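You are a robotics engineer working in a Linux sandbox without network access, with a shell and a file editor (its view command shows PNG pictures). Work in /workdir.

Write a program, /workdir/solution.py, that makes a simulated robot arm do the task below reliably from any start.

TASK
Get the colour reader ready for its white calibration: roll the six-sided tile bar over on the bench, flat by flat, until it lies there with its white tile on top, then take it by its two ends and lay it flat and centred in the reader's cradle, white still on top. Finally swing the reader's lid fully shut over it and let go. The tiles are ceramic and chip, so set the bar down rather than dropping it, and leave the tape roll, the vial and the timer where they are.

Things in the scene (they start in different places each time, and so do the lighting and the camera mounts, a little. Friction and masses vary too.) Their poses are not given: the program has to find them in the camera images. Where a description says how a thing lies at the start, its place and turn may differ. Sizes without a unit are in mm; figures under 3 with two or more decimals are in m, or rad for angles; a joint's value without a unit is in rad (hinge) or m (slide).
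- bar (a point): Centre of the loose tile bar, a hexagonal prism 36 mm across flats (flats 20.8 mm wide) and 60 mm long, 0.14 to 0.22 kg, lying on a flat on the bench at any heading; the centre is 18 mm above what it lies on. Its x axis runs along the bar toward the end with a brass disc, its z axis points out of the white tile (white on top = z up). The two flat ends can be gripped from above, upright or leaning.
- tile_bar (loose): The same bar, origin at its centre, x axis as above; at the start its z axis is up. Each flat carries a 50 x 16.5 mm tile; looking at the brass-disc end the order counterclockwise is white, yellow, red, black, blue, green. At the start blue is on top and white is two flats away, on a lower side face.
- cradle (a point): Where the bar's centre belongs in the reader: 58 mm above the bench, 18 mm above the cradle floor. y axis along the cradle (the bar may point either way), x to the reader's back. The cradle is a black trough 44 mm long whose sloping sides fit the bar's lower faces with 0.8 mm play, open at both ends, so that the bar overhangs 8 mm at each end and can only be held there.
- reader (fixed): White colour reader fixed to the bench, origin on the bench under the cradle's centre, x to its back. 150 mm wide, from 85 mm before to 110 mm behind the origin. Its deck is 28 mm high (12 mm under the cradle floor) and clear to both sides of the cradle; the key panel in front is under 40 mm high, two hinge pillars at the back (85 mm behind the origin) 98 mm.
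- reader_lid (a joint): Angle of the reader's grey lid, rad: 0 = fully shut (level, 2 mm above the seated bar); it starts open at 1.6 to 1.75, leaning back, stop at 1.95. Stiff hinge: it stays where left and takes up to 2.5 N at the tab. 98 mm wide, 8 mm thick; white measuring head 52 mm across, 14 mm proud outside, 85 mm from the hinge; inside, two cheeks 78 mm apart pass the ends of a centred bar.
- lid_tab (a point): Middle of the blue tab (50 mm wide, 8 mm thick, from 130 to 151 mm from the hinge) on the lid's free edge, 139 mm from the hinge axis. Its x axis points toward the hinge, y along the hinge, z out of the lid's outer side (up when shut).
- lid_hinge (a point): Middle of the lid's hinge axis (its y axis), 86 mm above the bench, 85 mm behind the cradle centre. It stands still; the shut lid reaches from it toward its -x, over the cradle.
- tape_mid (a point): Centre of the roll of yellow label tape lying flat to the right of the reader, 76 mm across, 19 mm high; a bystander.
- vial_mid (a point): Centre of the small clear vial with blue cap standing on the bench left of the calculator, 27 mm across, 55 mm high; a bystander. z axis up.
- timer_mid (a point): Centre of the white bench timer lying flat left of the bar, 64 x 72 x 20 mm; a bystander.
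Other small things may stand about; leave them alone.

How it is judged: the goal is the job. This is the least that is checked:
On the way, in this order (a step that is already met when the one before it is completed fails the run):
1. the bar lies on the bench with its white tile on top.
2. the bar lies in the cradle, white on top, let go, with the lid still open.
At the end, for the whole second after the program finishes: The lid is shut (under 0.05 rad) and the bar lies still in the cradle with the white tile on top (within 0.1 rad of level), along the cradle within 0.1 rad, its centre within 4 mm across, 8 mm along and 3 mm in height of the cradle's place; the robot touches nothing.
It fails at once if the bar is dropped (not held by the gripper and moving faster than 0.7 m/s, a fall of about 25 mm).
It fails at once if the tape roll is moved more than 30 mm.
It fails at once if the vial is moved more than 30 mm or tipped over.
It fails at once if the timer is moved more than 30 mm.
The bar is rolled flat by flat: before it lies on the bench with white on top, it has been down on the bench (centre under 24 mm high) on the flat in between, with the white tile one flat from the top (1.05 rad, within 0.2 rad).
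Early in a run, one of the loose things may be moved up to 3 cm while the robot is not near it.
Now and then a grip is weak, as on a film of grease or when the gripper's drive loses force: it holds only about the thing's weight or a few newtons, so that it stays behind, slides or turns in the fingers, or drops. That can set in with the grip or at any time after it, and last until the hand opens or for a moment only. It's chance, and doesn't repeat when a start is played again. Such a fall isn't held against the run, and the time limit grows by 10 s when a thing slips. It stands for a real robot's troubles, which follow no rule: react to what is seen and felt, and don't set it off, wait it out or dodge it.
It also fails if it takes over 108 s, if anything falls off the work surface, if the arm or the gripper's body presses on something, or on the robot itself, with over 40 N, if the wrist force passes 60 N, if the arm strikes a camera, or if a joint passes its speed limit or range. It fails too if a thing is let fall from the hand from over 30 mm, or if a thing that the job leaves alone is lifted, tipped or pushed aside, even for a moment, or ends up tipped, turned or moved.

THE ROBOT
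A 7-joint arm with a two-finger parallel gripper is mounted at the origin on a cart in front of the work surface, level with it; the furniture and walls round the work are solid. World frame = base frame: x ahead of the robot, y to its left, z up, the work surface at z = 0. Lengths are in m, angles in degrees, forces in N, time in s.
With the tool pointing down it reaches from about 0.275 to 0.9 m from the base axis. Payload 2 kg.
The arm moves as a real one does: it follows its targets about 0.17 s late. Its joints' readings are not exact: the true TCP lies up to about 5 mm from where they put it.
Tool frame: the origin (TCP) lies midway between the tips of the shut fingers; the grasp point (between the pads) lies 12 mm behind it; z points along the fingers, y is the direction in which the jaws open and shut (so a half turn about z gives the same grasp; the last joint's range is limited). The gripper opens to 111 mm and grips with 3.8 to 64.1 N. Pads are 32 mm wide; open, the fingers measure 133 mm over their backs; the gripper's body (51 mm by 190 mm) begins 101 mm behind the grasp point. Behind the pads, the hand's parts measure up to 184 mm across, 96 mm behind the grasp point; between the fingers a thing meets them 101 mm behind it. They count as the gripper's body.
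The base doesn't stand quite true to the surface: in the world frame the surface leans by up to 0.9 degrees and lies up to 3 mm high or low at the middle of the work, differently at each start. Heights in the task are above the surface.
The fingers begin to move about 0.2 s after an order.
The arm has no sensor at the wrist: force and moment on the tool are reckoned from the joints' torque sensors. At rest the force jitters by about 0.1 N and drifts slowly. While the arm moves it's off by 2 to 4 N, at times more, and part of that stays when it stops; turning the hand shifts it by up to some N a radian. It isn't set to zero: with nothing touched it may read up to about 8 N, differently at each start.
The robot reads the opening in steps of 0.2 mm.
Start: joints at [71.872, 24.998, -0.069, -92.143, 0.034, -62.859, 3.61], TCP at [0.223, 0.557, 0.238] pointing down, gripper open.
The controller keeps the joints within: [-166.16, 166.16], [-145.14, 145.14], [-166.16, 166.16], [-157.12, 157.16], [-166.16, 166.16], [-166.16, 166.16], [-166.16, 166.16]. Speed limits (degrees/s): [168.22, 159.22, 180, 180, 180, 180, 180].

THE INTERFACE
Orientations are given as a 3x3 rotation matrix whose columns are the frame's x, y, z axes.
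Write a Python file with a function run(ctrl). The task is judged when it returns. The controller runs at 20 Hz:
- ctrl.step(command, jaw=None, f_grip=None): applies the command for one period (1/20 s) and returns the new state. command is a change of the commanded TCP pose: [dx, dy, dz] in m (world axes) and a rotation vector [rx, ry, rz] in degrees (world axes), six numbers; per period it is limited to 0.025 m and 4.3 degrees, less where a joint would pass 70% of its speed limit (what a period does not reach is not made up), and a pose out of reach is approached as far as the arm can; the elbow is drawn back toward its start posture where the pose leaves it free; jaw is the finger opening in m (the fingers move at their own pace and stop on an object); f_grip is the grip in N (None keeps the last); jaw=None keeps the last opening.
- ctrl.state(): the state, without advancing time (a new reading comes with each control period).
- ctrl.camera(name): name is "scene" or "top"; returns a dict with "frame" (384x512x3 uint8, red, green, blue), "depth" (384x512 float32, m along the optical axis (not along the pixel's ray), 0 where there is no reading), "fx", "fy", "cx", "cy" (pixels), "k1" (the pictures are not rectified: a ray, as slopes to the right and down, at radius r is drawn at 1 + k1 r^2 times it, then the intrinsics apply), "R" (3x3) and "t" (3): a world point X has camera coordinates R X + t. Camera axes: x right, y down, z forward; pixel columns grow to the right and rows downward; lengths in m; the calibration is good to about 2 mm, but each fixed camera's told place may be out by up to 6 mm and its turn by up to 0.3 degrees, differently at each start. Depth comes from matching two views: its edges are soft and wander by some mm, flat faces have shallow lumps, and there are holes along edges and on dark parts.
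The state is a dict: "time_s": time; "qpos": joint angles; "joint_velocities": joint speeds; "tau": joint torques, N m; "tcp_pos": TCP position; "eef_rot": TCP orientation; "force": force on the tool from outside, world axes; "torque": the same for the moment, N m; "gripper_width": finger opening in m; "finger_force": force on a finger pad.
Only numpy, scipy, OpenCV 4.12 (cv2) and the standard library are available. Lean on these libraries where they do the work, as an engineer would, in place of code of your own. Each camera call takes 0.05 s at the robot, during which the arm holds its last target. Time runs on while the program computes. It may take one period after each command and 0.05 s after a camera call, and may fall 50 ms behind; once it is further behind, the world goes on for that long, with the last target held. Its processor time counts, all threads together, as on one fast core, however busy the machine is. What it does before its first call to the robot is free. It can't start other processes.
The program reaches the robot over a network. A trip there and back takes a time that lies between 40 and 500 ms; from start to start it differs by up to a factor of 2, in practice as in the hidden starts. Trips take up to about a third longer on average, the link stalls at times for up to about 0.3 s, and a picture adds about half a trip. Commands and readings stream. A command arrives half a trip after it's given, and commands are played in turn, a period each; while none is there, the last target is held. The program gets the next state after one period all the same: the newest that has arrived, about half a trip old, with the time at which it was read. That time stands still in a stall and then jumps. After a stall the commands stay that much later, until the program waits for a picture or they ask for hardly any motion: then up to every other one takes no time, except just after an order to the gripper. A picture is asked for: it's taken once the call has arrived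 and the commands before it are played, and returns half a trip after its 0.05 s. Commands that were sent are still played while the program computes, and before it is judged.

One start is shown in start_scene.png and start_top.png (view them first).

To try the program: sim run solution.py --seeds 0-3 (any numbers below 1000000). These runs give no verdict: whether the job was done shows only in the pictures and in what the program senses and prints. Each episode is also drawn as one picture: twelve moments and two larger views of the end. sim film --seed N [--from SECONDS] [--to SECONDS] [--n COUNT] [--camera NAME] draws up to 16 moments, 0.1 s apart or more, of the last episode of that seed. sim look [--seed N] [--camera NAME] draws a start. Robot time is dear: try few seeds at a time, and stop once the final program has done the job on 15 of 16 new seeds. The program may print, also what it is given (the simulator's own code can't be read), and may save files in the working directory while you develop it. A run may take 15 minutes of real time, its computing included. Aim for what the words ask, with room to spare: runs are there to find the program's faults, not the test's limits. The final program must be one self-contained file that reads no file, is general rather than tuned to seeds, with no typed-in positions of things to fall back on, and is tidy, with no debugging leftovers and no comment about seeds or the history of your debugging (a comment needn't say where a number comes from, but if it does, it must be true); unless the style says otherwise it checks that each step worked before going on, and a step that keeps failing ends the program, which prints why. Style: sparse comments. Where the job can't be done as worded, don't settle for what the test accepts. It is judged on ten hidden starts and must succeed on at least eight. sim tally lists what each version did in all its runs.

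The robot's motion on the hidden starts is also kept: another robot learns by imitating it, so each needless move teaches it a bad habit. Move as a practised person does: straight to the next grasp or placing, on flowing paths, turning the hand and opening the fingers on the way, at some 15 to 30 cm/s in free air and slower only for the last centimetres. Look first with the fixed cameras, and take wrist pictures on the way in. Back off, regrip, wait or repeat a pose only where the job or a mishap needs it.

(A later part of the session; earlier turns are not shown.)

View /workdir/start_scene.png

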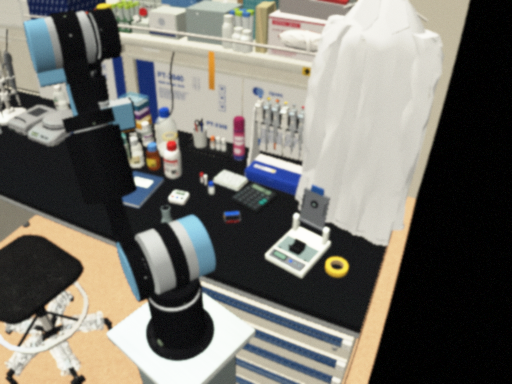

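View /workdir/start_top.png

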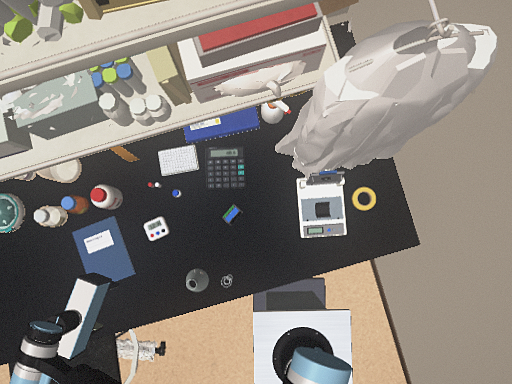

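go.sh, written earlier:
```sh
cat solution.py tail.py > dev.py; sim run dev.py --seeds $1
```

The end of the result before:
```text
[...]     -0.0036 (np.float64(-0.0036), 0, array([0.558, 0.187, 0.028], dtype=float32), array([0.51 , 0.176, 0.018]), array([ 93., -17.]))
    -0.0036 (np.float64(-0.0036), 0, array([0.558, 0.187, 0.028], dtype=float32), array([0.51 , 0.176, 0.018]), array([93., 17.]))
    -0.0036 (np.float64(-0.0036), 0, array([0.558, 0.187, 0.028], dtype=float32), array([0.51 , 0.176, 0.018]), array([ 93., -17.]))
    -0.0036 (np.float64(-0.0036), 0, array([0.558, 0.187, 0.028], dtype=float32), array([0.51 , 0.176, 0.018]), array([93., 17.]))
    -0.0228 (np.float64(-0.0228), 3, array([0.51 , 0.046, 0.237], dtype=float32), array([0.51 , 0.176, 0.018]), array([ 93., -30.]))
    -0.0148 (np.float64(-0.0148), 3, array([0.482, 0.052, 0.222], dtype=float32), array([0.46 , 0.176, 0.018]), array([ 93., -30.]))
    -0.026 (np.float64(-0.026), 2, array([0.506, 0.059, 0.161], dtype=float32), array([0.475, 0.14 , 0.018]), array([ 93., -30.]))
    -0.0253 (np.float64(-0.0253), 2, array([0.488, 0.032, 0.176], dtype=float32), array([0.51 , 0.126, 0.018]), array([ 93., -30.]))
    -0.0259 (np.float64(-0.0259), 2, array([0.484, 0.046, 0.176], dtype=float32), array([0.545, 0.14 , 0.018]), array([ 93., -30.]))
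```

```bash
cd /workdir && wc -l solution.py && sed -n 1,470p solution.py
```

```bash
cd /workdir && sed -n 470,1000p solution.py; cat go.sh; cat tail.py; sim tally
```

```text
911 solution.py
"""Roll the tile bar white side up, seat it in the colour reader and shut the lid.

All planning is in the bench frame as the top camera sees it. A hand pose is
(x, y, z, heading, lean): the point between the pads where the bar's centre is held,
the bearing square to the jaws, and how far the wrist leans toward that bearing.
"""
from collections import namedtuple
from itertools import islice, product

import cv2
import numpy as np
from scipy.interpolate import Akima1DInterpolator, BPoly
from scipy.ndimage import map_coordinates
from scipy.optimize import least_squares, minimize
from scipy.spatial import KDTree
from scipy.spatial.transform import Rotation

DEG = np.pi / 180
PERIOD = 0.05
UP = np.array([0.0, 0.0, 1.0])

TILES = ("white", "yellow", "red", "black", "blue", "green")
WHITE, BLACK = 0, 3
FLAT = 60 * DEG
APOTHEM, CORNER, BAR_LENGTH = 0.018, 0.0208, 0.060
TILE_HALF = (0.025, 0.00825)

DECK, SEAT, RIM = 0.028, 0.058, 0.056
HINGE_X, HINGE_Z = 0.085, 0.086
LID_HALF_THICK, LID_REACH, TAB_RADIUS = 0.004, 0.151, 0.139
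LID_OPEN, LID_STOP = 1.75, 1.95

JOINT_AXES = np.array([UP, (0, 1, 0), UP, (0, -1, 0), UP, (0, -1, 0), UP])
JOINT_SPEEDS = 0.52 * DEG * np.array([168, 159, 180, 180, 180, 180, 180])
POSTURE_PULL = 0.55 * np.array([0, 1, 1, 1, 1, 1, 0])
SHOULDER_Z, UPPER_ARM, FOREARM, WRIST = 0.3076, 0.5282, 0.4222, 0.3552
LINKS = np.array([(0, 0, SHOULDER_Z), (0, 0.09, UPPER_ARM), (0, 0, 0), (0, -0.078, FOREARM),
                  (0, 0, 0), (0, -0.05, WRIST), (0, 0, 0)])
FOREARM_OFFSET, WRIST_MIN_RADIUS, WRIST_EASY_RADIUS = 0.05, 0.24, 0.45

HOLD_DEPTH, SIDE_DEPTH = 0.001, 0.006
PAD_HALF = 0.016
FACE_X, FACE_HALF_Y, FACE_Z = 0.0255, 0.089, (-0.218, -0.127)

JAW_OPEN, JAW_GRIP = 0.080, 0.025
GRIP_FIRM, GRIP_LIGHT = 12.0, 6.0
VIEW_ANGLE = 23 * DEG
LOOK_BACK, STANDOFF, HOVER, ROLL_GAP = 0.09, 0.055, 0.020, 0.0035
FAST, SLOW, TURN_RATE, LEAN_RATE, RAMP = 0.27, 0.11, 75 * DEG, 52 * DEG, 0.4
SHIFTS = [np.zeros(3)] + [d * np.array([np.cos(a), np.sin(a), 0])
                          for d in (0.015, 0.03, 0.05) for a in np.arange(0, 360, 45) * DEG]

Bar = namedtuple("Bar", "pos heading top roll")
Reader = namedtuple("Reader", "pos heading")


class Failure(Exception):
    pass


# ---------------------------------------------------------------- geometry

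def wrap(angle, span=2 * np.pi):
    return (angle + span / 2) % span - span / 2


def bearing(angle):
    return np.array([np.cos(angle), np.sin(angle), 0.0])


def yaw(angle):
    return np.column_stack([bearing(angle), bearing(angle + np.pi / 2), UP])


def to_bench(thing, local):
    return thing.pos + np.asarray(local) @ yaw(thing.heading).T


def to_local(thing, points):
    return (points - thing.pos) @ yaw(thing.heading)


def grid(*axes):
    return np.stack(np.meshgrid(*axes, indexing="ij"), -1).reshape(-1, len(axes))


def rectangle(half_x, half_y, margin, count):
    """Points along the four sides of a rectangle, set out from it by margin."""
    along = np.linspace(-0.85, 0.85, count)
    return np.vstack([grid(half_x * along, [-half_y - margin, half_y + margin], [0]),
                      grid([-half_x - margin, half_x + margin], half_y * along, [0])])


def tool_frame(pose):
    rot = Rotation.from_euler("ZYX", [pose[3], pose[4], np.pi]).as_matrix()
    return pose[:3] + HOLD_DEPTH * rot[:, 2], rot


def backed_off(pose, distance):
    return np.r_[pose[:3] - distance * tool_frame(pose)[1][:, 2], pose[3:]]


def moved(pose, shift):
    return np.r_[pose[:3] + shift, pose[3:]]


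def curve(start, goal, *controls, lean_early=False):
    """Bezier path between two poses; the heading is reached early."""
    u = np.linspace(0, 1, 60)
    points = np.array([start[:3], *controls, goal[:3]])
    turned = np.sin(np.minimum(u / 0.85, 1) * np.pi / 2) if controls else u
    leaned = np.sin(np.minimum(u / 0.6, 1) * np.pi / 2) if lean_early else u
    return np.c_[BPoly(points[:, None], [0, 1])(u), start[3:] + np.c_[turned, leaned] * (goal[3:] - start[3:])]


def hand_boxes(opening, holding=False):
    """Lower and upper corners, in the tool frame, of boxes round fingers, body and wrist."""
    inner, outer = opening / 2, opening / 2 + 0.012
    boxes = [[(-PAD_HALF, inner, -0.11), (PAD_HALF, outer, 0)],
             [(-PAD_HALF, -outer, -0.11), (PAD_HALF, -inner, 0)],
             [(-0.026, -0.095, -0.22), (0.026, 0.095, -0.108)],
             [(-0.03, -0.03, -0.3), (0.03, 0.03, -0.22)],
             [(-0.065, -0.065, -0.42), (0.065, 0.065, -0.3)]]
    if holding:
        boxes.append([(-0.019, -0.03, -0.021), (0.019, 0.03, 0.017)])
    return np.array(boxes)


def kinematics(joints):
    """TCP position, orientation and Jacobian in the robot's frame."""
    rot, pos, axes, pivots = np.eye(3), np.zeros(3), [], []
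    for turn, axis, link in zip(Rotation.from_rotvec(JOINT_AXES * joints[:, None]).as_matrix(), JOINT_AXES, LINKS):
        axes.append(rot @ axis)
        pivots.append(pos)
        rot = rot @ turn
        pos = pos + rot @ link
    return pos, rot * [-1, -1, 1], np.hstack([np.cross(axes, pos - pivots), axes]).T


def forearm(pose):
    """Points along the forearm, roughly: the elbow swings out to the side the wrist leans to."""
    wrist = backed_off(pose, WRIST)[:3]
    azimuth = np.arctan2(wrist[1], wrist[0])
    out, rise = np.hypot(*wrist[:2]), wrist[2] - SHOULDER_Z
    span = np.hypot(out, rise)
    cosine = (UPPER_ARM ** 2 + span ** 2 - FOREARM ** 2) / (2 * UPPER_ARM * span)
    slope = np.arctan2(rise, out) + np.arccos(np.clip(cosine, -1, 1))
    elbow = SHOULDER_Z * UP + UPPER_ARM * (np.cos(slope) * bearing(azimuth) + np.sin(slope) * UP)
    left = bearing(azimuth + np.pi / 2)
    elbow += 0.7 * ((wrist - pose[:3]) @ left) * left
    return np.linspace(wrist, elbow, 20) + FOREARM_OFFSET * left


def forearm_hides(pose, point, eye):
    sight = (eye - point) / np.linalg.norm(eye - point)
    return np.linalg.norm(np.cross(forearm(pose) - point, sight), axis=1).min() < 0.085


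def roll_path(grasp, way, shift):
    """Tip the bar over its leading edge onto the next flat; way is +-1 along the heading."""
    u = np.linspace(0, 1, 60)
    swing = FLAT * (1 + u)
    ahead = way * CORNER * (0.5 - np.cos(swing))
    height = CORNER * (np.sin(swing) - np.sin(FLAT)) + ROLL_GAP * np.minimum(0.45 + 10 * u, 1)
    offset = np.outer(ahead, bearing(grasp[3])) + np.outer(height, UP) + np.outer(u * u * (3 - 2 * u), shift)
    return grasp + np.c_[offset, 0 * u, way * FLAT * u]


def lid_lean(reader, x):
    """Lean that keeps the wrist short of the shelf, yet not so close in that the arm locks up."""
    reach = np.linalg.norm(to_bench(reader, [x, 0, 0]))
    return np.clip(np.arcsin((reach - WRIST_EASY_RADIUS) / WRIST), 8 * DEG, 30 * DEG)


def lid_pose(reader, angle, gap=0.0):
    """Shut fingers resting on the outer side of the tab, clear of the measuring head."""
    lean = lid_lean(reader, HINGE_X - TAB_RADIUS * np.cos(angle))
    radius = np.interp(angle, [0, 0.6, 1.5], [LID_REACH, 0.142, 0.135])
    overhang = (LID_REACH - radius) * np.tan(max(angle + lean - np.pi / 2, 0))
    along, outward = np.array([-np.cos(angle), 0, np.sin(angle)]), np.array([np.sin(angle), 0, np.cos(angle)])
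    corner = [HINGE_X, 0, HINGE_Z] + radius * along + (LID_HALF_THICK + overhang + gap) * outward
    tip = corner + PAD_HALF * np.array([np.cos(lean), 0, np.sin(lean)])
    return backed_off(np.r_[to_bench(reader, tip), reader.heading, -lean], HOLD_DEPTH)


# -------------------------------------------------------------- perception

class Camera:
    def __init__(self, shot, level=np.eye(3), origin=np.zeros(3)):
        self.rot = shot["R"] @ level
        self.eye = -(shot["R"] @ origin + shot["t"]) @ self.rot
        self.focal = np.array([shot["fx"], shot["fy"]])
        self.centre = np.array([shot["cx"], shot["cy"]])
        self.k1 = shot["k1"]
        self.shape = shot["depth"].shape
        drawn = (np.indices(self.shape)[::-1].transpose(1, 2, 0) - self.centre) / self.focal
        slopes = drawn
        for _ in range(3):
            slopes = drawn / (1 + self.k1 * (slopes[..., :1] ** 2 + slopes[..., 1:] ** 2))
        self.rays = np.dstack([slopes, np.ones(self.shape)]) @ self.rot

    def project(self, points):
        local = (points - self.eye) @ self.rot.T
        slopes = local[..., :2] / local[..., 2:]
        return slopes * (1 + self.k1 * (slopes ** 2).sum(-1, keepdims=True)) * self.focal + self.centre

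    def sample(self, image, points):
        pixels = self.project(points)
        return map_coordinates(image, [pixels[..., 1], pixels[..., 0]], order=1, mode="nearest")

    def lift(self, mask, height):
        """Where the rays of the masked pixels pass the given height."""
        rays = self.rays[mask]
        return self.eye + rays * ((height - self.eye[2]) / rays[:, 2])[:, None]

    def heights(self, shot):
        return np.where(shot["depth"] > 0, self.eye[2] + self.rays[..., 2] * shot["depth"], -1).astype(np.float32)

    def outline(self, points, grow):
        mask = np.zeros(self.shape, np.uint8)
        cv2.fillConvexPoly(mask, cv2.convexHull(self.project(points).round().astype(np.int32)), 1)
        return dilate(mask, grow)


def dilate(mask, pixels):
    return cv2.dilate(mask.astype(np.uint8), np.ones((2 * pixels + 1,) * 2, np.uint8)) > 0


def blobs(mask, smallest, largest):
    _, labels, stats, _ = cv2.connectedComponentsWithStats(mask.astype(np.uint8))
    areas = stats[:, cv2.CC_STAT_AREA]
    return [labels == i for i in np.flatnonzero((areas >= smallest) & (areas <= largest))]


def climb(score, start, steps):
    """Local maximum of score near start; steps gives each parameter's scale."""
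    simplex = np.vstack([np.zeros(len(start)), np.eye(len(start))])
    best = minimize(lambda v: -score(start + v * steps), simplex[0], method="Nelder-Mead",
                    options={"initial_simplex": simplex, "xatol": 0.05, "fatol": np.inf})
    return start + best.x * steps, -best.fun


def fit_bench(shot):
    """Rotation that levels the dark bench top, and the middle of its part within reach."""
    camera = Camera(shot)
    points = (camera.eye + camera.rays * shot["depth"][..., None])[::3, ::3]
    dark = shot["frame"][::3, ::3].max(-1) < 110
    reach = np.hypot(points[..., 0], points[..., 1])
    points = points[dark & (abs(points[..., 2]) < 0.025) & (reach > 0.3) & (reach < 0.7)]
    if len(points) < 300:
        raise Failure("the bench is not in view")
    middle = np.r_[points[:, :2].mean(0), 0]
    terms = np.c_[points[:, :2] - middle[:2], np.ones(len(points))]
    a, b, middle[2] = least_squares(lambda w: terms @ w - points[:, 2], np.zeros(3), lambda w: terms,
                                    loss="cauchy", f_scale=0.005).x
    return Rotation.from_rotvec([b, -a, 0]).as_matrix(), middle


def find_reader(camera, shot):
    """The black cradle gives the place, the white housing's sides the heading, the lid the back."""
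    grey = shot["frame"].mean(-1, dtype=np.float32)

    def edges(margin):
        return grid(np.linspace(-0.07, 0.07, 50), [-0.075 - margin, 0.075 + margin], [DECK])

    def contrast(centre, v, inner, outer):
        reader = Reader(np.r_[centre, 0] + v[0] * bearing(v[1] + np.pi / 2), v[1])
        return np.mean(camera.sample(grey, to_bench(reader, inner)) - camera.sample(grey, to_bench(reader, outer)))

    coarse, fine = (edges(-0.006), edges(0.006)), (edges(-0.002), edges(0.002))
    heights = camera.heights(shot)
    lid = grid(HINGE_X + np.linspace(-0.01, 0.02, 7), np.linspace(-0.045, 0.045, 13), [HINGE_Z])
    for blob in (b for limit in (105, 85, 130) for b in blobs(grey < limit, 140, 330)):
        if abs(np.median(heights[blob]) - 0.04) > 0.03:
            continue
        patch = dilate(blob, 1)
        dark, bright = np.median(grey[blob]), np.median(grey[dilate(blob, 3) & ~patch])
        cover = np.clip((bright - grey[patch]) / (bright - dark) * 1.4 - 0.2, 0, 1)
        centre = np.average(camera.lift(patch, (DECK + RIM) / 2), 0, cover)[:2]
        start = max(grid([0], np.arange(-90, 90, 3) * DEG), key=lambda v: contrast(centre, v, *coarse))
        (_, heading), score = climb(lambda v: contrast(centre, v, *fine), start, np.array([0.002, 2 * DEG]))
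        both_ways = Reader(np.r_[centre, 0], heading), Reader(np.r_[centre, 0], wrap(heading + np.pi))
        if score > 80:
            return max(both_ways, key=lambda reader: camera.sample(heights.clip(0), to_bench(reader, lid)).mean())
    return None


def tile_maps(frame):
    """How much each pixel looks like each tile, 0 to 1."""
    r, g, b = cv2.split(frame.astype(np.float32))
    glaring_blue = (b > 245) * np.clip((b - r - 35) / 30, 0, 1)
    maps = {"white": (np.minimum(np.minimum(r, g), b) - 100) / 110 - glaring_blue,
            "yellow": (np.minimum(r, g) - b - 20) / 90,
            "red": (r - np.maximum(g, b) - 10) / 80,
            "blue": (b - 0.7 * g - 0.3 * r - 25) / 40 + glaring_blue,
            "green": (g - np.maximum(r, b) - 5) / 50}
    return {TILES.index(name): np.clip(image, 0, 1) for name, image in maps.items()}


TILE_INSIDE = grid(np.linspace(-0.023, 0.023, 13), np.linspace(-0.006, 0.006, 4), [0])
TILE_POINTS = APOTHEM * UP + np.vstack([TILE_INSIDE, rectangle(*TILE_HALF, 0.003, 13)])


def tile_contrasts(camera, maps, bar):
    """For the top tile and its neighbours, how much better the colour fits on it than round it."""
    result = {}
    for side in (-1, 0, 1):
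        tile = (bar.top + side) % 6
        if tile != BLACK:
            c, s = np.cos(side * FLAT + bar.roll), np.sin(side * FLAT + bar.roll)
            seen = camera.sample(maps[tile], to_bench(bar, TILE_POINTS @ [[1, 0, 0], [0, c, s], [0, -s, c]]))
            result[side] = seen[:len(TILE_INSIDE)].mean() - seen[len(TILE_INSIDE):].mean()
    return result


def bar_score(camera, maps, bar):
    return sum((value - 0.15) * (1 if side else 1.5) for side, value in tile_contrasts(camera, maps, bar).items())


def refine_bar(camera, maps, bar, free_roll=False):
    def trial(v):
        return Bar(np.r_[v[:2], bar.pos[2]], v[2], bar.top, v[3] if free_roll else 0.0)

    n = 4 if free_roll else 3
    start, steps = np.r_[bar.pos[:2], bar.heading, bar.roll], np.array([0.002, 0.002, 4 * DEG, 10 * DEG])
    return trial(climb(lambda v: bar_score(camera, maps, trial(v)), start[:n], steps[:n])[0])


def find_bar(camera, shot, height_at, near=None):
    """Try each tile-shaped patch of colour as the top tile or either of its neighbours."""
    maps, heights = tile_maps(shot["frame"]), camera.heights(shot)
    guesses = []
    for tile in maps.keys() - {WHITE}:
        coloured = (maps[tile] > 0.5) & (heights < 0.13)
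        for patch in blobs(dilate(coloured, 2), 80, 420):  # Grown, to bridge a finger lying across the tile.
            blob = np.nonzero(patch & coloured)
            if len(blob[0]) < 14:
                continue
            points = camera.lift(blob, 2 * APOTHEM)
            variances, axes = np.linalg.eigh(np.cov(points[:, :2].T))
            width, length = np.sqrt(12 * abs(variances))
            if not (0.04 < length < 0.066 and width < 0.025):
                continue
            axis = np.arctan2(axes[1, 1], axes[0, 1])
            z = height_at(points.mean(0), axis)
            for side, heading in product((-1, 0, 1), (axis, axis + np.pi)):
                middle = camera.lift(blob, z + APOTHEM * np.cos(side * FLAT)).mean(0)
                pos = np.r_[middle[:2], z] + APOTHEM * np.sin(side * FLAT) * bearing(heading + np.pi / 2)
                if near is None or np.linalg.norm(pos - near) < 0.04:
                    guesses.append(Bar(pos, heading, (tile - side) % 6, 0.0))
    guesses.sort(key=lambda bar: -bar_score(camera, maps, bar))
    for guess in guesses[:2]:
        bar = refine_bar(camera, maps, guess)
        contrasts = tile_contrasts(camera, maps, bar)
        if sum(value > 0.3 for value in contrasts.values()) >= 2 and contrasts.get(0, 1) > 0.42:
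            return bar
    return None


def find_hand(camera, shot, tcp, rot):
    """Level offset of the gripper's pale blue side from where the joints put it."""
    side = np.sign((camera.eye - tcp) @ rot[:, 0])
    middle = tcp + rot @ [side * FACE_X, 0, np.mean(FACE_Z)]

    def face(points):
        return middle + points[:, :1] * rot[:, 2] + points[:, 1:2] * rot[:, 1]

    covered = dilate(camera.heights(shot) > middle[2] + 0.11, 3).astype(np.float32)
    frame = shot["frame"].astype(np.float32)
    half_z = np.ptp(FACE_Z) / 2
    inside = face(grid(np.linspace(-0.02, 0.02, 5), np.linspace(-0.075, 0.075, 21)))
    colours = np.column_stack([camera.sample(channel, inside) for channel in cv2.split(frame)])
    bluish = (colours[:, 1:].min(1) - colours[:, 0] > 12) & (camera.sample(covered, inside) == 0)
    inner, outer = (face(rectangle(half_z + m, FACE_HALF_Y, m, 25)) for m in (-0.002, 0.002))
    seen = camera.sample(covered, inner) == 0
    if abs(rot[2, 0]) < 0.3 or bluish.sum() < 8 or seen.reshape(2, -1).sum(1).min() < 7:
        return None
    unlike = np.linalg.norm(frame - np.median(colours[bluish], 0), axis=-1)

    def contrast(v):
        shift = (v @ np.eye(2, 3))[..., None, :]
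        return np.mean(camera.sample(unlike, outer[seen] + shift) - camera.sample(unlike, inner[seen] + shift), -1)

    trials = grid(*[np.linspace(-0.022, 0.022, 23)] * 2)
    offset, score = climb(contrast, trials[contrast(trials).argmax()], np.full(2, 0.001))
    return np.r_[offset, 0] if score > 60 else None


def lid_is_down(camera, shot, reader):
    """The blue spot on the measuring head lies over the cradle."""
    spot = grid(*[np.linspace(-0.008, 0.008, 5)] * 2, [HINGE_Z + 0.018])
    return camera.sample(tile_maps(shot["frame"])[TILES.index("blue")], to_bench(reader, spot)).mean() > 0.4


class Clutter:
    """Everything the hand must keep clear of, as points."""

    def __init__(self, camera, shot, reader, bar, hand):
        self.camera = camera
        span = np.linspace(-1, 1, 15)
        housing = np.vstack([grid(0.0125 + 0.0975 * span, 0.075 * span, [DECK]),
                             grid([-0.08, -0.07, -0.06], 0.07 * span, [0.04]),
                             grid(0.022 * span[::2], 0.022 * span[::2], [0.05])])
        back = np.vstack([grid([0.073, 0.097], 0.07 * span, [0.06, 0.08, 0.098]),
                          grid([0.06, 0.085], 0.049 * span, np.linspace(0.1, HINGE_Z + LID_REACH, 10))])
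        self.on_reader = camera.outline(to_bench(reader, np.vstack([housing * [1, 1, 0], housing, back])), 3)

        heights = camera.heights(shot)
        high = (heights > 0.3) & (cv2.morphologyEx(heights, cv2.MORPH_GRADIENT, np.ones((3, 3))) < 0.04)
        _, labels = cv2.connectedComponents(dilate(heights > 0.2, 3).astype(np.uint8))
        own = labels[tuple(camera.project(backed_off(hand, 0.17)[:3]).round().astype(int)[::-1])]
        high &= (labels != own) & (heights < 0.7) & (np.indices(high.shape) % 3 == 0).all(0)
        overhead = camera.lift(high, heights[high])
        overhead = overhead[np.hypot(*overhead[:, :2].T) > 0.3]
        self.overhead = KDTree(np.vstack([overhead, overhead - 0.045 * UP]))
        self.fixed = to_bench(reader, np.vstack([housing, back]))
        self.tops = np.zeros(camera.shape, np.float32)
        self.update(shot, bar, hand)

    def update(self, shot, bar, hand):
        """Take over what this picture shows; what the arm hides stays as it was."""
        camera, heights = self.camera, self.camera.heights(shot)
        tcp, rot = tool_frame(hand)
        hidden = dilate(heights > 0.22, 7)
        for box in hand_boxes(JAW_OPEN):
            hidden |= camera.outline(tcp + grid(*box.T) @ rot.T, 4)
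        bright = cv2.blur(shot["frame"].max(-1), (2, 2))
        bench = np.median(bright[abs(heights) < 0.008])
        solid = (bright > bench + 35) | (cv2.medianBlur(heights, 5) > 0.016)
        solid &= ~dilate(cv2.medianBlur(np.where(shot["depth"] > 0, heights, 0), 5) < -0.03, 5)
        # Depth flattens thin things and drops out on glass, so both are taken as taller.
        tops = np.maximum(1.2 * cv2.dilate(cv2.blur(heights.clip(0), (2, 2)), np.ones((5, 5))), 0.02)
        holes = dilate(cv2.blur((solid & (shot["depth"] == 0)).astype(np.float32), (5, 5)) > 0.3, 3)
        opaque = dilate(cv2.erode(shot["frame"].max(-1), np.ones((3, 3))) > 160, 7)
        tops = np.maximum(tops, holes * np.where(opaque, 0.06, 0.13))
        self.tops[~hidden] = (tops * solid)[~hidden]
        self.tops[self.on_reader] = 0
        self.tops[camera.outline(to_bench(bar, grid([-0.03, 0.03], [-0.02, 0.02], [-APOTHEM, APOTHEM])), 3)] = 0
        mask = (self.tops > 0) & (np.indices(camera.shape).sum(0) % 2 == 0)
        points = np.vstack([self.fixed, camera.lift(mask, self.tops[mask]), camera.lift(mask, self.tops[mask] / 2)])
        self.points = points.astype(np.float32)

    def clearance(self, path, opening, holding=False):
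        """Least distance from the hand to anything along a path; negative when they overlap."""
        boxes = hand_boxes(opening, holding)
        middles, halves = boxes.mean(1), np.ptp(boxes, axis=1) / 2
        frames = [tool_frame(pose) for pose in path]
        least = min(np.hypot(*(tcp - WRIST * rot[:, 2])[:2]) for tcp, rot in frames) - WRIST_MIN_RADIUS
        arm = np.vstack([np.vstack([forearm(pose)[::2], backed_off(pose, WRIST)[:3]]) for pose in path])
        least = min(least, self.overhead.query(arm, distance_upper_bound=0.12)[0].min() - 0.05)
        for middle, half in zip(middles, halves):
            centres = np.array([tcp + rot @ middle for tcp, rot in frames])
            reach = np.linalg.norm(half) + 0.03
            low, high = centres.min(0) - reach, centres.max(0) + reach
            close = self.points[((self.points > low) & (self.points < high)).all(1)]
            for centre, (_, rot) in zip(centres, frames) if len(close) else ():
                x, y, z = (abs((close - centre) @ rot) - half).T
                least = min(least, np.maximum(np.maximum(x, y), z).min())
        return least


def roomiest(options, clearance, enough, what):
    """The first option with room enough, else the one with the most."""
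    best, most = None, -np.inf
    for option in options:
        room = clearance(option)
        if room >= enough:
            return option
        if room > most:
            best, most = option, room
```

```text
            best, most = option, room
    if most < -0.008:
        raise Failure(f"no room to {what}")
    return best


# ------------------------------------------------------------------ motion

class Arm:
    def __init__(self, ctrl, level, origin):
        self.ctrl, self.level, self.origin = ctrl, level, origin.copy()
        self.state = ctrl.state()
        self.posture = self.state["qpos"] * DEG
        self.jaw, self.grip, self.held = JAW_OPEN, GRIP_FIRM, BAR_LENGTH
        self.adopt_reading()

    def measured(self):
        return (self.state["tcp_pos"] - self.origin) @ self.level, self.level.T @ self.state["eef_rot"]

    def measured_pose(self):
        tcp, rot = self.measured()
        return np.r_[tcp - HOLD_DEPTH * rot[:, 2], np.arctan2(rot[0, 1], -rot[1, 1]), -np.arcsin(rot[2, 0])]

    def adopt_reading(self):
        self.target = self.state["tcp_pos"], self.state["eef_rot"]
        self.pose = self.measured_pose()

    def recalibrate(self, offset):
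        """The hand turns out to be this far from where it was thought to be."""
        self.origin -= self.level @ offset
        self.pose = moved(self.pose, offset)

    def robot_frame(self, pose):
        tcp, rot = tool_frame(pose)
        return self.origin + self.level @ tcp, self.level @ rot

    def step(self, pose):
        tcp, rot = self.robot_frame(pose)
        turn = Rotation.from_matrix(rot @ self.target[1].T).as_rotvec(degrees=True)
        self.state = self.ctrl.step(np.r_[tcp - self.target[0], turn], jaw=self.jaw, f_grip=self.grip)
        self.target, self.pose = (tcp, rot), pose

    def wait(self, done, seconds):
        for _ in range(round(seconds / PERIOD)):
            if done():
                return True
            self.step(self.pose)
        return done()

    def settle(self):
        """Come to rest, and take over any motion that the controller left out."""
        for count in range(60):
            before = self.state["tcp_pos"]
            self.step(self.pose)
            crept = np.linalg.norm(self.state["tcp_pos"] - before)  # Zero while the link stalls.
            if 0 < crept < 0.0005 and np.linalg.norm(self.measured_pose()[:3] - self.pose[:3]) < 0.0025:
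                return
            if 0 < crept < 0.0002 and count > 24:
                self.adopt_reading()
                return

    def rehearse(self, path, speed):
        """Time for each piece of a path at which no joint has to hurry, and the joints at its end."""
        change = np.diff(path, axis=0)
        spans = np.max([np.linalg.norm(change[:, :3], axis=1) / speed, abs(change[:, 4]) / LEAN_RATE,
                        np.hypot(change[:, 3], change[:, 4]) / TURN_RATE], 0)
        joints, stretched = self.state["qpos"] * DEG, []
        for pose, span in zip(path, np.r_[0, spans]):
            tcp, rot, jacobian = kinematics(joints)
            goal, goal_rot = self.robot_frame(pose)
            error = np.r_[goal - tcp, Rotation.from_matrix(goal_rot @ rot.T).as_rotvec()]
            pull = POSTURE_PULL * (self.posture - joints) * span
            damped = jacobian @ jacobian.T + 1e-5 * np.eye(6)
            turn = pull + jacobian.T @ np.linalg.solve(damped, error - jacobian @ pull)
            joints = joints + turn
            stretched.append(max(span, (abs(turn) / JOINT_SPEEDS).max()))
        return np.array(stretched[1:]), joints

    def timed(self, path, speed):
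        """A pose for each period, easing in and out."""
        marks = np.r_[0, np.cumsum(self.rehearse(path, speed)[0] + 1e-6)]
        cruise = np.ones(int(marks[-1] / PERIOD) + 1)
        rate = np.convolve(cruise, np.hanning(round(RAMP / PERIOD) + 3)[1:-1])
        progress = np.cumsum(rate) / rate.sum() * marks[-1]
        return np.column_stack([np.interp(progress, marks, column) for column in path.T])

    def follow(self, path, speed, stop=lambda: False):
        """Returns False if stop() cut the move short."""
        for pose in self.timed(path, speed):
            self.step(pose)
            if stop():
                return False
        return True

    def touch(self, depth, speed, lead, threshold, press=0.0):
        """Sink, never more than lead ahead of the arm, until something pushes back; returns where, or None."""
        floor, forces = self.pose[2] - depth, []
        for _ in range(round((2 * depth / speed + 1.5) / PERIOD)):
            height = self.measured_pose()[2]
            if height < self.pose[2] + lead + 0.002:
                forces.append(self.state["force"][2])
                if forces[-1] - min(forces[-10:]) > threshold:
                    self.step(np.r_[self.pose[:2], height - press, self.pose[3:]])
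                    return height
            if height < floor + 0.0008:
                break
            z = min(self.pose[2], max(self.pose[2] - speed * PERIOD, height - lead, floor))
            self.step(moved(self.pose, (z - self.pose[2]) * UP))
        return None

    def holding(self):
        return self.state["gripper_width"] > self.held - 0.008

    def close(self, size):
        """Returns whether the fingers stopped on something of the given size."""
        self.jaw, self.held = JAW_GRIP, size
        shut = self.wait(lambda: self.state["gripper_width"] < size + 0.002
                         and (self.state["finger_force"] > 0.5 or not self.holding()), 1.2)
        return shut and self.holding()

    def open(self):
        self.jaw = JAW_OPEN
        if not self.wait(lambda: self.state["gripper_width"] > self.held + 0.004, 2.0):
            raise Failure("the fingers do not open")
        self.grip = GRIP_FIRM


# --------------------------------------------------------------------- job

class Job:
    def __init__(self, ctrl):
        self.ctrl = ctrl
        for _ in range(3):
            shot = ctrl.camera("top")
            level, middle = fit_bench(shot)
            self.camera = Camera(shot, level, middle - level @ (middle * [1, 1, 0]))
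            self.reader = find_reader(self.camera, shot)
            self.bar = self.reader and find_bar(self.camera, shot, self.resting_height)
            if self.bar:
                break
        else:
            raise Failure("cannot find the " + ("bar" if self.reader else "reader"))
        # The camera's own height is less certain than the bench's, so the arm starts from z = 0.
        middle[2] = 0
        self.arm = Arm(ctrl, level, middle - level @ middle)
        self.home = self.arm.pose
        self.clutter = Clutter(self.camera, shot, self.reader, self.bar, self.home)
        self.bench_spot, self.height_felt = self.bar, False
        self.seat = to_bench(self.reader, SEAT * UP)
        # Leaning back this far, the hand lets the camera see the bar over the cradle.
        eye = to_local(self.reader, self.camera.eye)
        self.carry_lean = np.arctan2(eye[0], eye[2]) - VIEW_ANGLE

    def say(self, text):
        print(f"{self.arm.state['time_s']:5.1f} s  {text}")

    def resting_height(self, pos, heading):
        x, y, _ = to_local(self.reader, pos)
        if abs(x) < 0.028 and abs(y) < 0.028:
            aligned = abs(wrap(heading - self.reader.heading + np.pi / 2, np.pi)) < 20 * DEG
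            return SEAT if aligned else RIM + APOTHEM
        return APOTHEM + (DECK if -0.085 < x < 0.11 and abs(y) < 0.075 else 0)

    def on_bench(self):
        return self.bar.pos[2] < DECK

    def seat_error(self):
        across, along, _ = to_local(self.reader, self.bar.pos)
        return across, along, wrap(self.bar.heading - self.reader.heading + np.pi / 2, np.pi)

    def seated(self):
        return self.bar.top == WHITE and (np.abs(self.seat_error()) < [0.0035, 0.005, 0.08]).all()

    def straddles(self, pose):
        """Whether the open fingers would stand at the bar's two ends."""
        x, y, z = to_local(self.bar, pose[:3])
        askew = wrap(self.bar.heading - pose[3] + np.pi / 2, np.pi)
        return abs(x) < 0.008 and np.hypot(y, z) < 0.025 and abs(askew) < 12 * DEG

    def picture(self):
        """Take a picture at rest and line the arm's readings up with it."""
        shot = self.ctrl.camera("top")
        self.arm.state = self.ctrl.state()
        offset = find_hand(self.camera, shot, *self.arm.measured())
        if offset is not None:
            self.arm.recalibrate(offset)
        return shot

    def look(self):
        shot = self.picture()
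        bar = find_bar(self.camera, shot, self.resting_height)
        if bar:
            self.bar = bar
            self.clutter.update(shot, bar, self.arm.pose)
        return bar is not None

    def travel(self, *goals, holding=False):
        """Move in an arch to the first goal that has a free way. Returns False if a held bar is lost."""
        arm, start = self.arm, self.arm.pose

        def arch(goal, swerve, lift, lean_early):
            top = max(goal[2] + lift, min(start[2], goal[2] + 2 * lift))
            leave = np.r_[start[:2], top] if start[2] < top else (2 * start[:3] + np.r_[goal[:2], top]) / 3
            arrive = np.r_[0.85 * goal[:2] + 0.15 * start[:2], top] - swerve * bearing(self.reader.heading)
            return curve(start, goal, *[leave] * (2 if start[2] < 0.07 else 1), arrive, lean_early=lean_early)

        def room(path):
            free = self.clutter.clearance(path[10:-9:3], arm.held if holding else JAW_OPEN, holding)
            wound_up = free > 0 and abs(arm.rehearse(path[2::3], FAST)[1][4]) > 75 * DEG
            return min(free, 0.004) if wound_up else free

        lifts = (0.035, 0.06, 0.1) if holding else (0.02, 0.05, 0.1)
        paths = (arch(*option) for option in product(goals, (0, 0.06), lifts, (False, True)))
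        path = roomiest(paths, room, 0.014, "move the hand")
        return arm.follow(path, FAST, lambda: holding and not arm.holding())

    def search(self):
        """Look for the bar, drawing the hand further out of the way each time it is hidden."""
        for share in (0, 0.5, 1):
            if share:
                aside = self.arm.pose + share * (self.home - self.arm.pose)
                self.travel(np.r_[aside[:2], max(aside[2], 0.13), aside[3:]])
                self.arm.settle()
            if self.look():
                return
        raise Failure("cannot see the bar lying on a flat anywhere")

    def handy(self, heading, pos):
        """Of the two headings that give the same grasp, the one that suits the last joint."""
        azimuth = np.arctan2(pos[1], pos[0])
        easy = azimuth + 0.25 * (self.arm.pose[3] - azimuth)
        return easy + wrap(heading - easy, np.pi)

    def plan(self):
        """The next grasp, and the roll that follows it (None if the bar is to be carried)."""
        bar, room = self.bar, self.clutter.clearance
        heading = self.handy(bar.heading + np.pi / 2, bar.pos)
        ends_free = max(room([np.r_[bar.pos, heading, lean]], JAW_OPEN) for lean in (-0.3, 0.3)) > 0.001

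        if not ends_free:
            # With an end too close to something, the bar is first fetched out by its sides.
            along = self.handy(bar.heading, bar.pos)
            grasps = (np.r_[bar.pos - SIDE_DEPTH * UP, along, lean * DEG] for lean in (0, -15, 15))
            return roomiest(grasps, lambda g: room([g], JAW_OPEN), 0.004, "take the bar"), None
        if bar.top == WHITE or not self.on_bench():
            azimuth = np.arctan2(bar.pos[1], bar.pos[0])
            headings = [h for h in heading + np.pi * np.array([0, -1, 1]) if abs(h - azimuth) < 130 * DEG]
            grasps = (np.r_[bar.pos, h, self.carry_lean + extra * DEG] for h, extra in product(headings, (0, 3)))
            return roomiest(grasps, lambda g: room([g], JAW_OPEN), 0.002, "take the bar"), None

        way = np.sign(np.cos(bar.heading + np.pi / 2 - heading)) * (1 if bar.top >= BLACK else -1)
        grasps = (np.r_[bar.pos, heading, -way * lean * DEG] for lean in (30, 22, 38, 15))
        grasp = roomiest(grasps, lambda g: room([g, backed_off(g, 0.03)], JAW_OPEN), 0.006, "take the bar")

        def roll_room(path):
            regrasps = [np.r_[path[-1, :4], lean] for lean in (-FLAT / 2, 0, FLAT / 2, path[-1, 4])]
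            return min(room(path[19::20], BAR_LENGTH, True), room(regrasps, JAW_OPEN))

        return grasp, roomiest((roll_path(grasp, way, s) for s in SHIFTS), roll_room, 0.012, "roll the bar")

    def approach(self):
        """Pause on the way in, if need be with the turn unfinished, where the camera sees hand and bar."""
        grasp = self.plan()[0]
        left = bearing(np.arctan2(grasp[1], grasp[0]) + np.pi / 2)
        to_turn = self.arm.pose[3] - grasp[3]
        options = sorted(product((LOOK_BACK, STANDOFF), np.arange(0, 76, 15) * DEG, (0, 0.03, 0.06)),
                         key=lambda o: (LOOK_BACK - o[0]) / 0.02 + o[1] / (30 * DEG) + o[2] / 0.04)
        poses = (moved(backed_off(grasp + [0, 0, 0, np.clip(to_turn, -turn, turn), 0], back), aside * left)
                 for back, turn, aside in options)
        good = (p for p in poses if not forearm_hides(p, self.bar.pos, self.camera.eye)
                and self.clutter.clearance([p], JAW_OPEN) > 0.015)
        self.travel(*islice(good, 2), backed_off(grasp, STANDOFF))
        self.arm.settle()
        self.search()

    def take(self, grasp):
        arm = self.arm
        if self.straddles(arm.pose) and abs(grasp[3] - arm.pose[3]) < 15 * DEG:
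            arm.follow(curve(arm.pose, grasp), SLOW)
        else:
            if (abs(grasp - arm.pose) > [0.15, 0.15, 0.15, 80 * DEG, 25 * DEG]).any():
                self.travel(backed_off(grasp, STANDOFF))
            far = np.linalg.norm(grasp[:3] - arm.pose[:3])
            entries = (backed_off(grasp, max(0.045, 0.5 * far) + extra)[:3] for extra in (0, 0.025, 0.05))
            paths = (curve(arm.pose, grasp, entry, entry, backed_off(grasp, 0.035)[:3]) for entry in entries)
            path = roomiest(paths, lambda p: self.clutter.clearance(p[4:40:5], JAW_OPEN), 0.005, "reach the bar")
            arm.follow(path, np.interp(np.linalg.norm(path[1:, :3] - grasp[:3], axis=1), [0.02, 0.08], [0.07, FAST]))
        arm.step(grasp)
        return arm.close(BAR_LENGTH if self.straddles(grasp) else 2 * CORNER)

    def set_down(self, rest, depth):
        """Lower the bar onto its rest with a grip light enough to give, and let go."""
        arm = self.arm
        arm.grip = GRIP_LIGHT
        height = arm.touch(arm.pose[2] - rest + depth, 0.012, 0.005, 3.5, press=0.001) if arm.holding() else None
        arm.open()
        return height

    def roll(self, path):
        arm, before = self.arm, self.bar.top
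        arm.follow(path, SLOW)
        height = self.set_down(APOTHEM, 0.0045)
        if height is not None:
            arm.recalibrate(0.6 * np.clip(APOTHEM - height, -0.005, 0.005) * UP)
        if not self.look():
            last = (before + (1 if before >= BLACK else -1)) % 6 == WHITE
            lean = self.carry_lean if last and arm.pose[4] > 0 else -np.sign(arm.pose[4]) * FLAT / 2
            arm.follow(curve(arm.pose, np.r_[arm.pose[:2], APOTHEM, arm.pose[3], lean]), SLOW)
            arm.settle()
            self.search()
        if self.on_bench():
            self.bench_spot = self.bar
        self.say(f"rolled from {TILES[before]} to {TILES[self.bar.top]}")

    def carry(self, pos, heading):
        """Bring the held bar to hover over pos. Returns False if it is lost on the way."""
        arm = self.arm
        if self.travel(np.r_[pos + HOVER * UP, heading, arm.pose[4]], holding=True):
            arm.settle()
        return arm.holding()

    def lower(self, goal, depth):
        arm = self.arm
        above = moved(goal, 0.005 * UP)
        arm.follow(curve(arm.pose, above, np.r_[goal[:2], arm.pose[2]]), 0.06, lambda: not arm.holding())
        return self.set_down(goal[2], depth)

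    def place_in_cradle(self):
        """Returns False, without letting go, unless the bar is seen in the hand with white on top."""
        arm = self.arm
        shot = self.picture()
        bar = find_bar(self.camera, shot, lambda *_: arm.pose[2], near=arm.pose[:3])
        if not (arm.holding() and bar and bar.top == WHITE):
            return False
        turned = refine_bar(self.camera, tile_maps(shot["frame"]), bar, free_roll=True)
        lean = arm.pose[4]
        if abs(turned.roll) > 9 * DEG:
            bar = turned
            lean += bar.roll * np.sign(np.cos(bar.heading + np.pi / 2 - arm.pose[3]))
        held_at = arm.measured_pose()[:3] - bar.pos
        height = self.lower(np.r_[self.seat + held_at * [1, 1, 0], self.reader.heading, lean], 0.008)
        self.height_felt = height is not None and abs(SEAT - height) < 0.006
        if self.height_felt:
            arm.recalibrate((SEAT - height) * UP)
        return True

    def place_on_bench(self, by_ends):
        """Lay the bar at or near its last good place on the bench."""
        arm, last = self.arm, self.bench_spot
        across = last.heading + np.pi / 2

        def room(pos):
            return self.clutter.clearance([np.r_[pos, across, lean] for lean in (-FLAT / 2, 0, FLAT / 2)], JAW_OPEN)

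        pos = roomiest((last.pos + shift for shift in SHIFTS), room, 0.015, "put the bar down")
        pos = pos if by_ends else pos - SIDE_DEPTH * UP
        if not self.carry(pos, self.handy(across if by_ends else last.heading, pos)):
            return False
        self.lower(np.r_[pos, arm.pose[3:]], 0.0045)
        return True

    def transfer(self):
        arm = self.arm
        by_ends = self.straddles(arm.pose)
        if by_ends and self.bar.top == WHITE and self.carry(self.seat, self.reader.heading) and self.place_in_cradle():
            self.say("let go in the cradle")
        elif arm.holding() and self.place_on_bench(by_ends):
            self.say("put the bar back on the bench")
        else:
            self.say("the bar slipped out")
            arm.jaw = JAW_OPEN
            arm.wait(lambda: False, 0.6)
            arm.settle()
        self.search()

    def seat_bar(self):
        for _ in range(9):
            if not self.straddles(self.arm.pose):
                self.approach()
            grasp, roll = self.plan()
            if not self.take(grasp):
                self.say("missed the bar")
                self.arm.open()
                self.arm.follow(curve(self.arm.pose, backed_off(self.arm.pose, STANDOFF)), SLOW)
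                self.arm.settle()
                self.search()
            elif roll is not None:
                self.roll(roll)
            else:
                self.transfer()
            if self.seated():
                across, along, askew = self.seat_error()
                self.say(f"bar seated: {across * 1e3:.1f} mm across, {along * 1e3:.1f} mm along, {askew:.2f} rad askew")
                return
        raise Failure("the bar keeps missing its place")

    def swing_lid(self, angle):
        """Reach over the lid, draw it down by the tab and lift off. Returns whether it met its stop."""
        arm, reader = self.arm, self.reader
        start, hook = arm.pose, lid_pose(reader, angle, 0.006)
        crest = HINGE_Z + LID_REACH + 0.03
        # The hand straightens while still low: higher up, the wrist would be near a singularity.
        front, low = np.clip(to_local(reader, start[:3])[0], -0.06, 0), min(start[2], 0.14)
        way = [(front, low + 0.025), (front, low + 0.06), (0.022, crest - 0.035), (HINGE_X - 0.005, crest)]
        over = [np.r_[to_bench(reader, [x, 0, z]), reader.heading, -lid_lean(reader, x)] for x, z in way]
        knots = np.array([start, *over, np.r_[hook[:2], crest - 0.012, hook[3:]], hook])
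        marks = np.r_[0, np.cumsum(np.linalg.norm(np.diff(knots, axis=0) * [1, 1, 1, 0.2, 0.2], axis=1))]
        reach = Akima1DInterpolator(marks, knots, method="makima")(np.linspace(0, marks[-1], 80))
        sweep = np.array([lid_pose(reader, a, np.interp(a, [angle - 0.1, angle], [0, 0.006]))
                          for a in np.linspace(angle, 0.036 if self.height_felt else 0.065, 60)[1:]])
        path = np.vstack([reach, sweep])
        speed = np.r_[np.interp(np.arange(79), [52, 74], [FAST, 0.08]),
                      np.interp(np.arange(59), [0, 10, 45, 58], [0.08, 0.18, 0.18, 0.06])]
        for pose in arm.timed(path, speed):
            if pose[2] > SEAT + 0.07:
                arm.jaw = 0.0
            arm.step(pose)

        shut = lid_pose(reader, 0)[2]
        height = arm.touch(arm.pose[2] - shut + 0.01, 0.006, 0.0022, 5.5)
        arm.follow(curve(arm.pose, moved(arm.pose, to_bench(reader, [-0.012, 0, 0.04]) - reader.pos)), FAST)
        arm.settle()
        if height is not None:
            self.say(f"lid stopped {(height - shut) * 1e3:.1f} mm from its expected height")
        return height is not None and height - shut < 0.007

    def shut_lid(self):
        for angle in (LID_OPEN, LID_STOP):
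            if self.swing_lid(angle) and lid_is_down(self.camera, self.ctrl.camera("top"), self.reader):
                self.say("lid shut")
                return
        raise Failure("the lid does not shut")


def run(ctrl):
    cv2.setNumThreads(1)
    try:
        job = Job(ctrl)
        job.seat_bar()
        job.shut_lid()
    except Failure as reason:
        print("stopped:", reason)
cat solution.py tail.py > dev.py; sim run dev.py --seeds $1

import pickle as _pk, os as _os, sys as _sys
_run=run
class _Rec:
    def __init__(s,c): s.c=c; s.L=[]; s.P=[]; s.job=None
    def state(s): return s.c.state()
    def step(s,cmd,jaw=None,f_grip=None):
        st=s.c.step(cmd,jaw=jaw,f_grip=f_grip); f=_sys._getframe(1); a=f.f_locals['self']; pose=f.f_locals['pose']
        s.L.append((f.f_back.f_code.co_name+'<'+f.f_back.f_back.f_code.co_name,np.array(pose),a.origin.copy(),jaw,f_grip,st,np.array(cmd))); s.level=a.level; return st
    def camera(s,n):
        p=s.c.camera(n); s.P.append((p,s.c.state(),len(s.L))); return p
def run(ctrl):
    r=_Rec(ctrl)
    try: _run(r)
    finally:
        k=len(_os.listdir('logs')); _pk.dump((r.L,r.P,r.level),open('logs/%03d.pkl'%k,'wb')); print('log',k)
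versions 1-1: 8 runs
version 2, exp1.py: 1 runs, on seeds 5; peak wrist force 46 N, highest fall 0 mm, largest shift of a thing to be left alone 0 mm
version 3, exp2.py: 1 runs, on seeds 5; peak wrist force 48 N, highest fall 0 mm, largest shift of a thing to be left alone 0 mm
version 4, dev.py: 1 runs, on seeds 0; peak wrist force 41 N, highest fall 0 mm, largest shift of a thing to be left alone 0 mm
version 5, dev.py: 4 runs, on seeds 1-4; peak wrist force 76 N, highest fall 0 mm, largest shift of a thing to be left alone 0 mm
version 6, dev.py: 6 runs, on seeds 2-3,5-8; peak wrist force 26 N, highest fall 0 mm, largest shift of a thing to be left alone 0 mm
version 7, devA.py: 1 runs, on seeds 9; peak wrist force 21 N, highest fall 0 mm, largest shift of a thing to be left alone 0 mm
version 8, devB.py: 1 runs, on seeds 10; peak wrist force 22 N, highest fall 0 mm, largest shift of a thing to be left alone 0 mm
version 9, devB.py: 1 runs, on seeds 11; peak wrist force 23 N, highest fall 0 mm, largest shift of a thing to be left alone 0 mm
version 10, devB.py: 1 runs, on seeds 11; peak wrist force 20 N, highest fall 0 mm, largest shift of a thing to be left alone 0 mm
version 11, devB.py: 1 runs, on seeds 11; peak wrist force 22 N, highest fall 0 mm, largest shift of a thing to be left alone 0 mm
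version 12, solution.py: 8 runs, on seeds 100-107; peak wrist force 34 N, highest fall 0 mm, largest shift of a thing to be left alone 0 mm
version 13, dev.py: 3 runs, on seeds 102-103,105; peak wrist force 24 N, highest fall 0 mm, largest shift of a thing to be left alone 0 mm
The program as it stands hasn't run.
```

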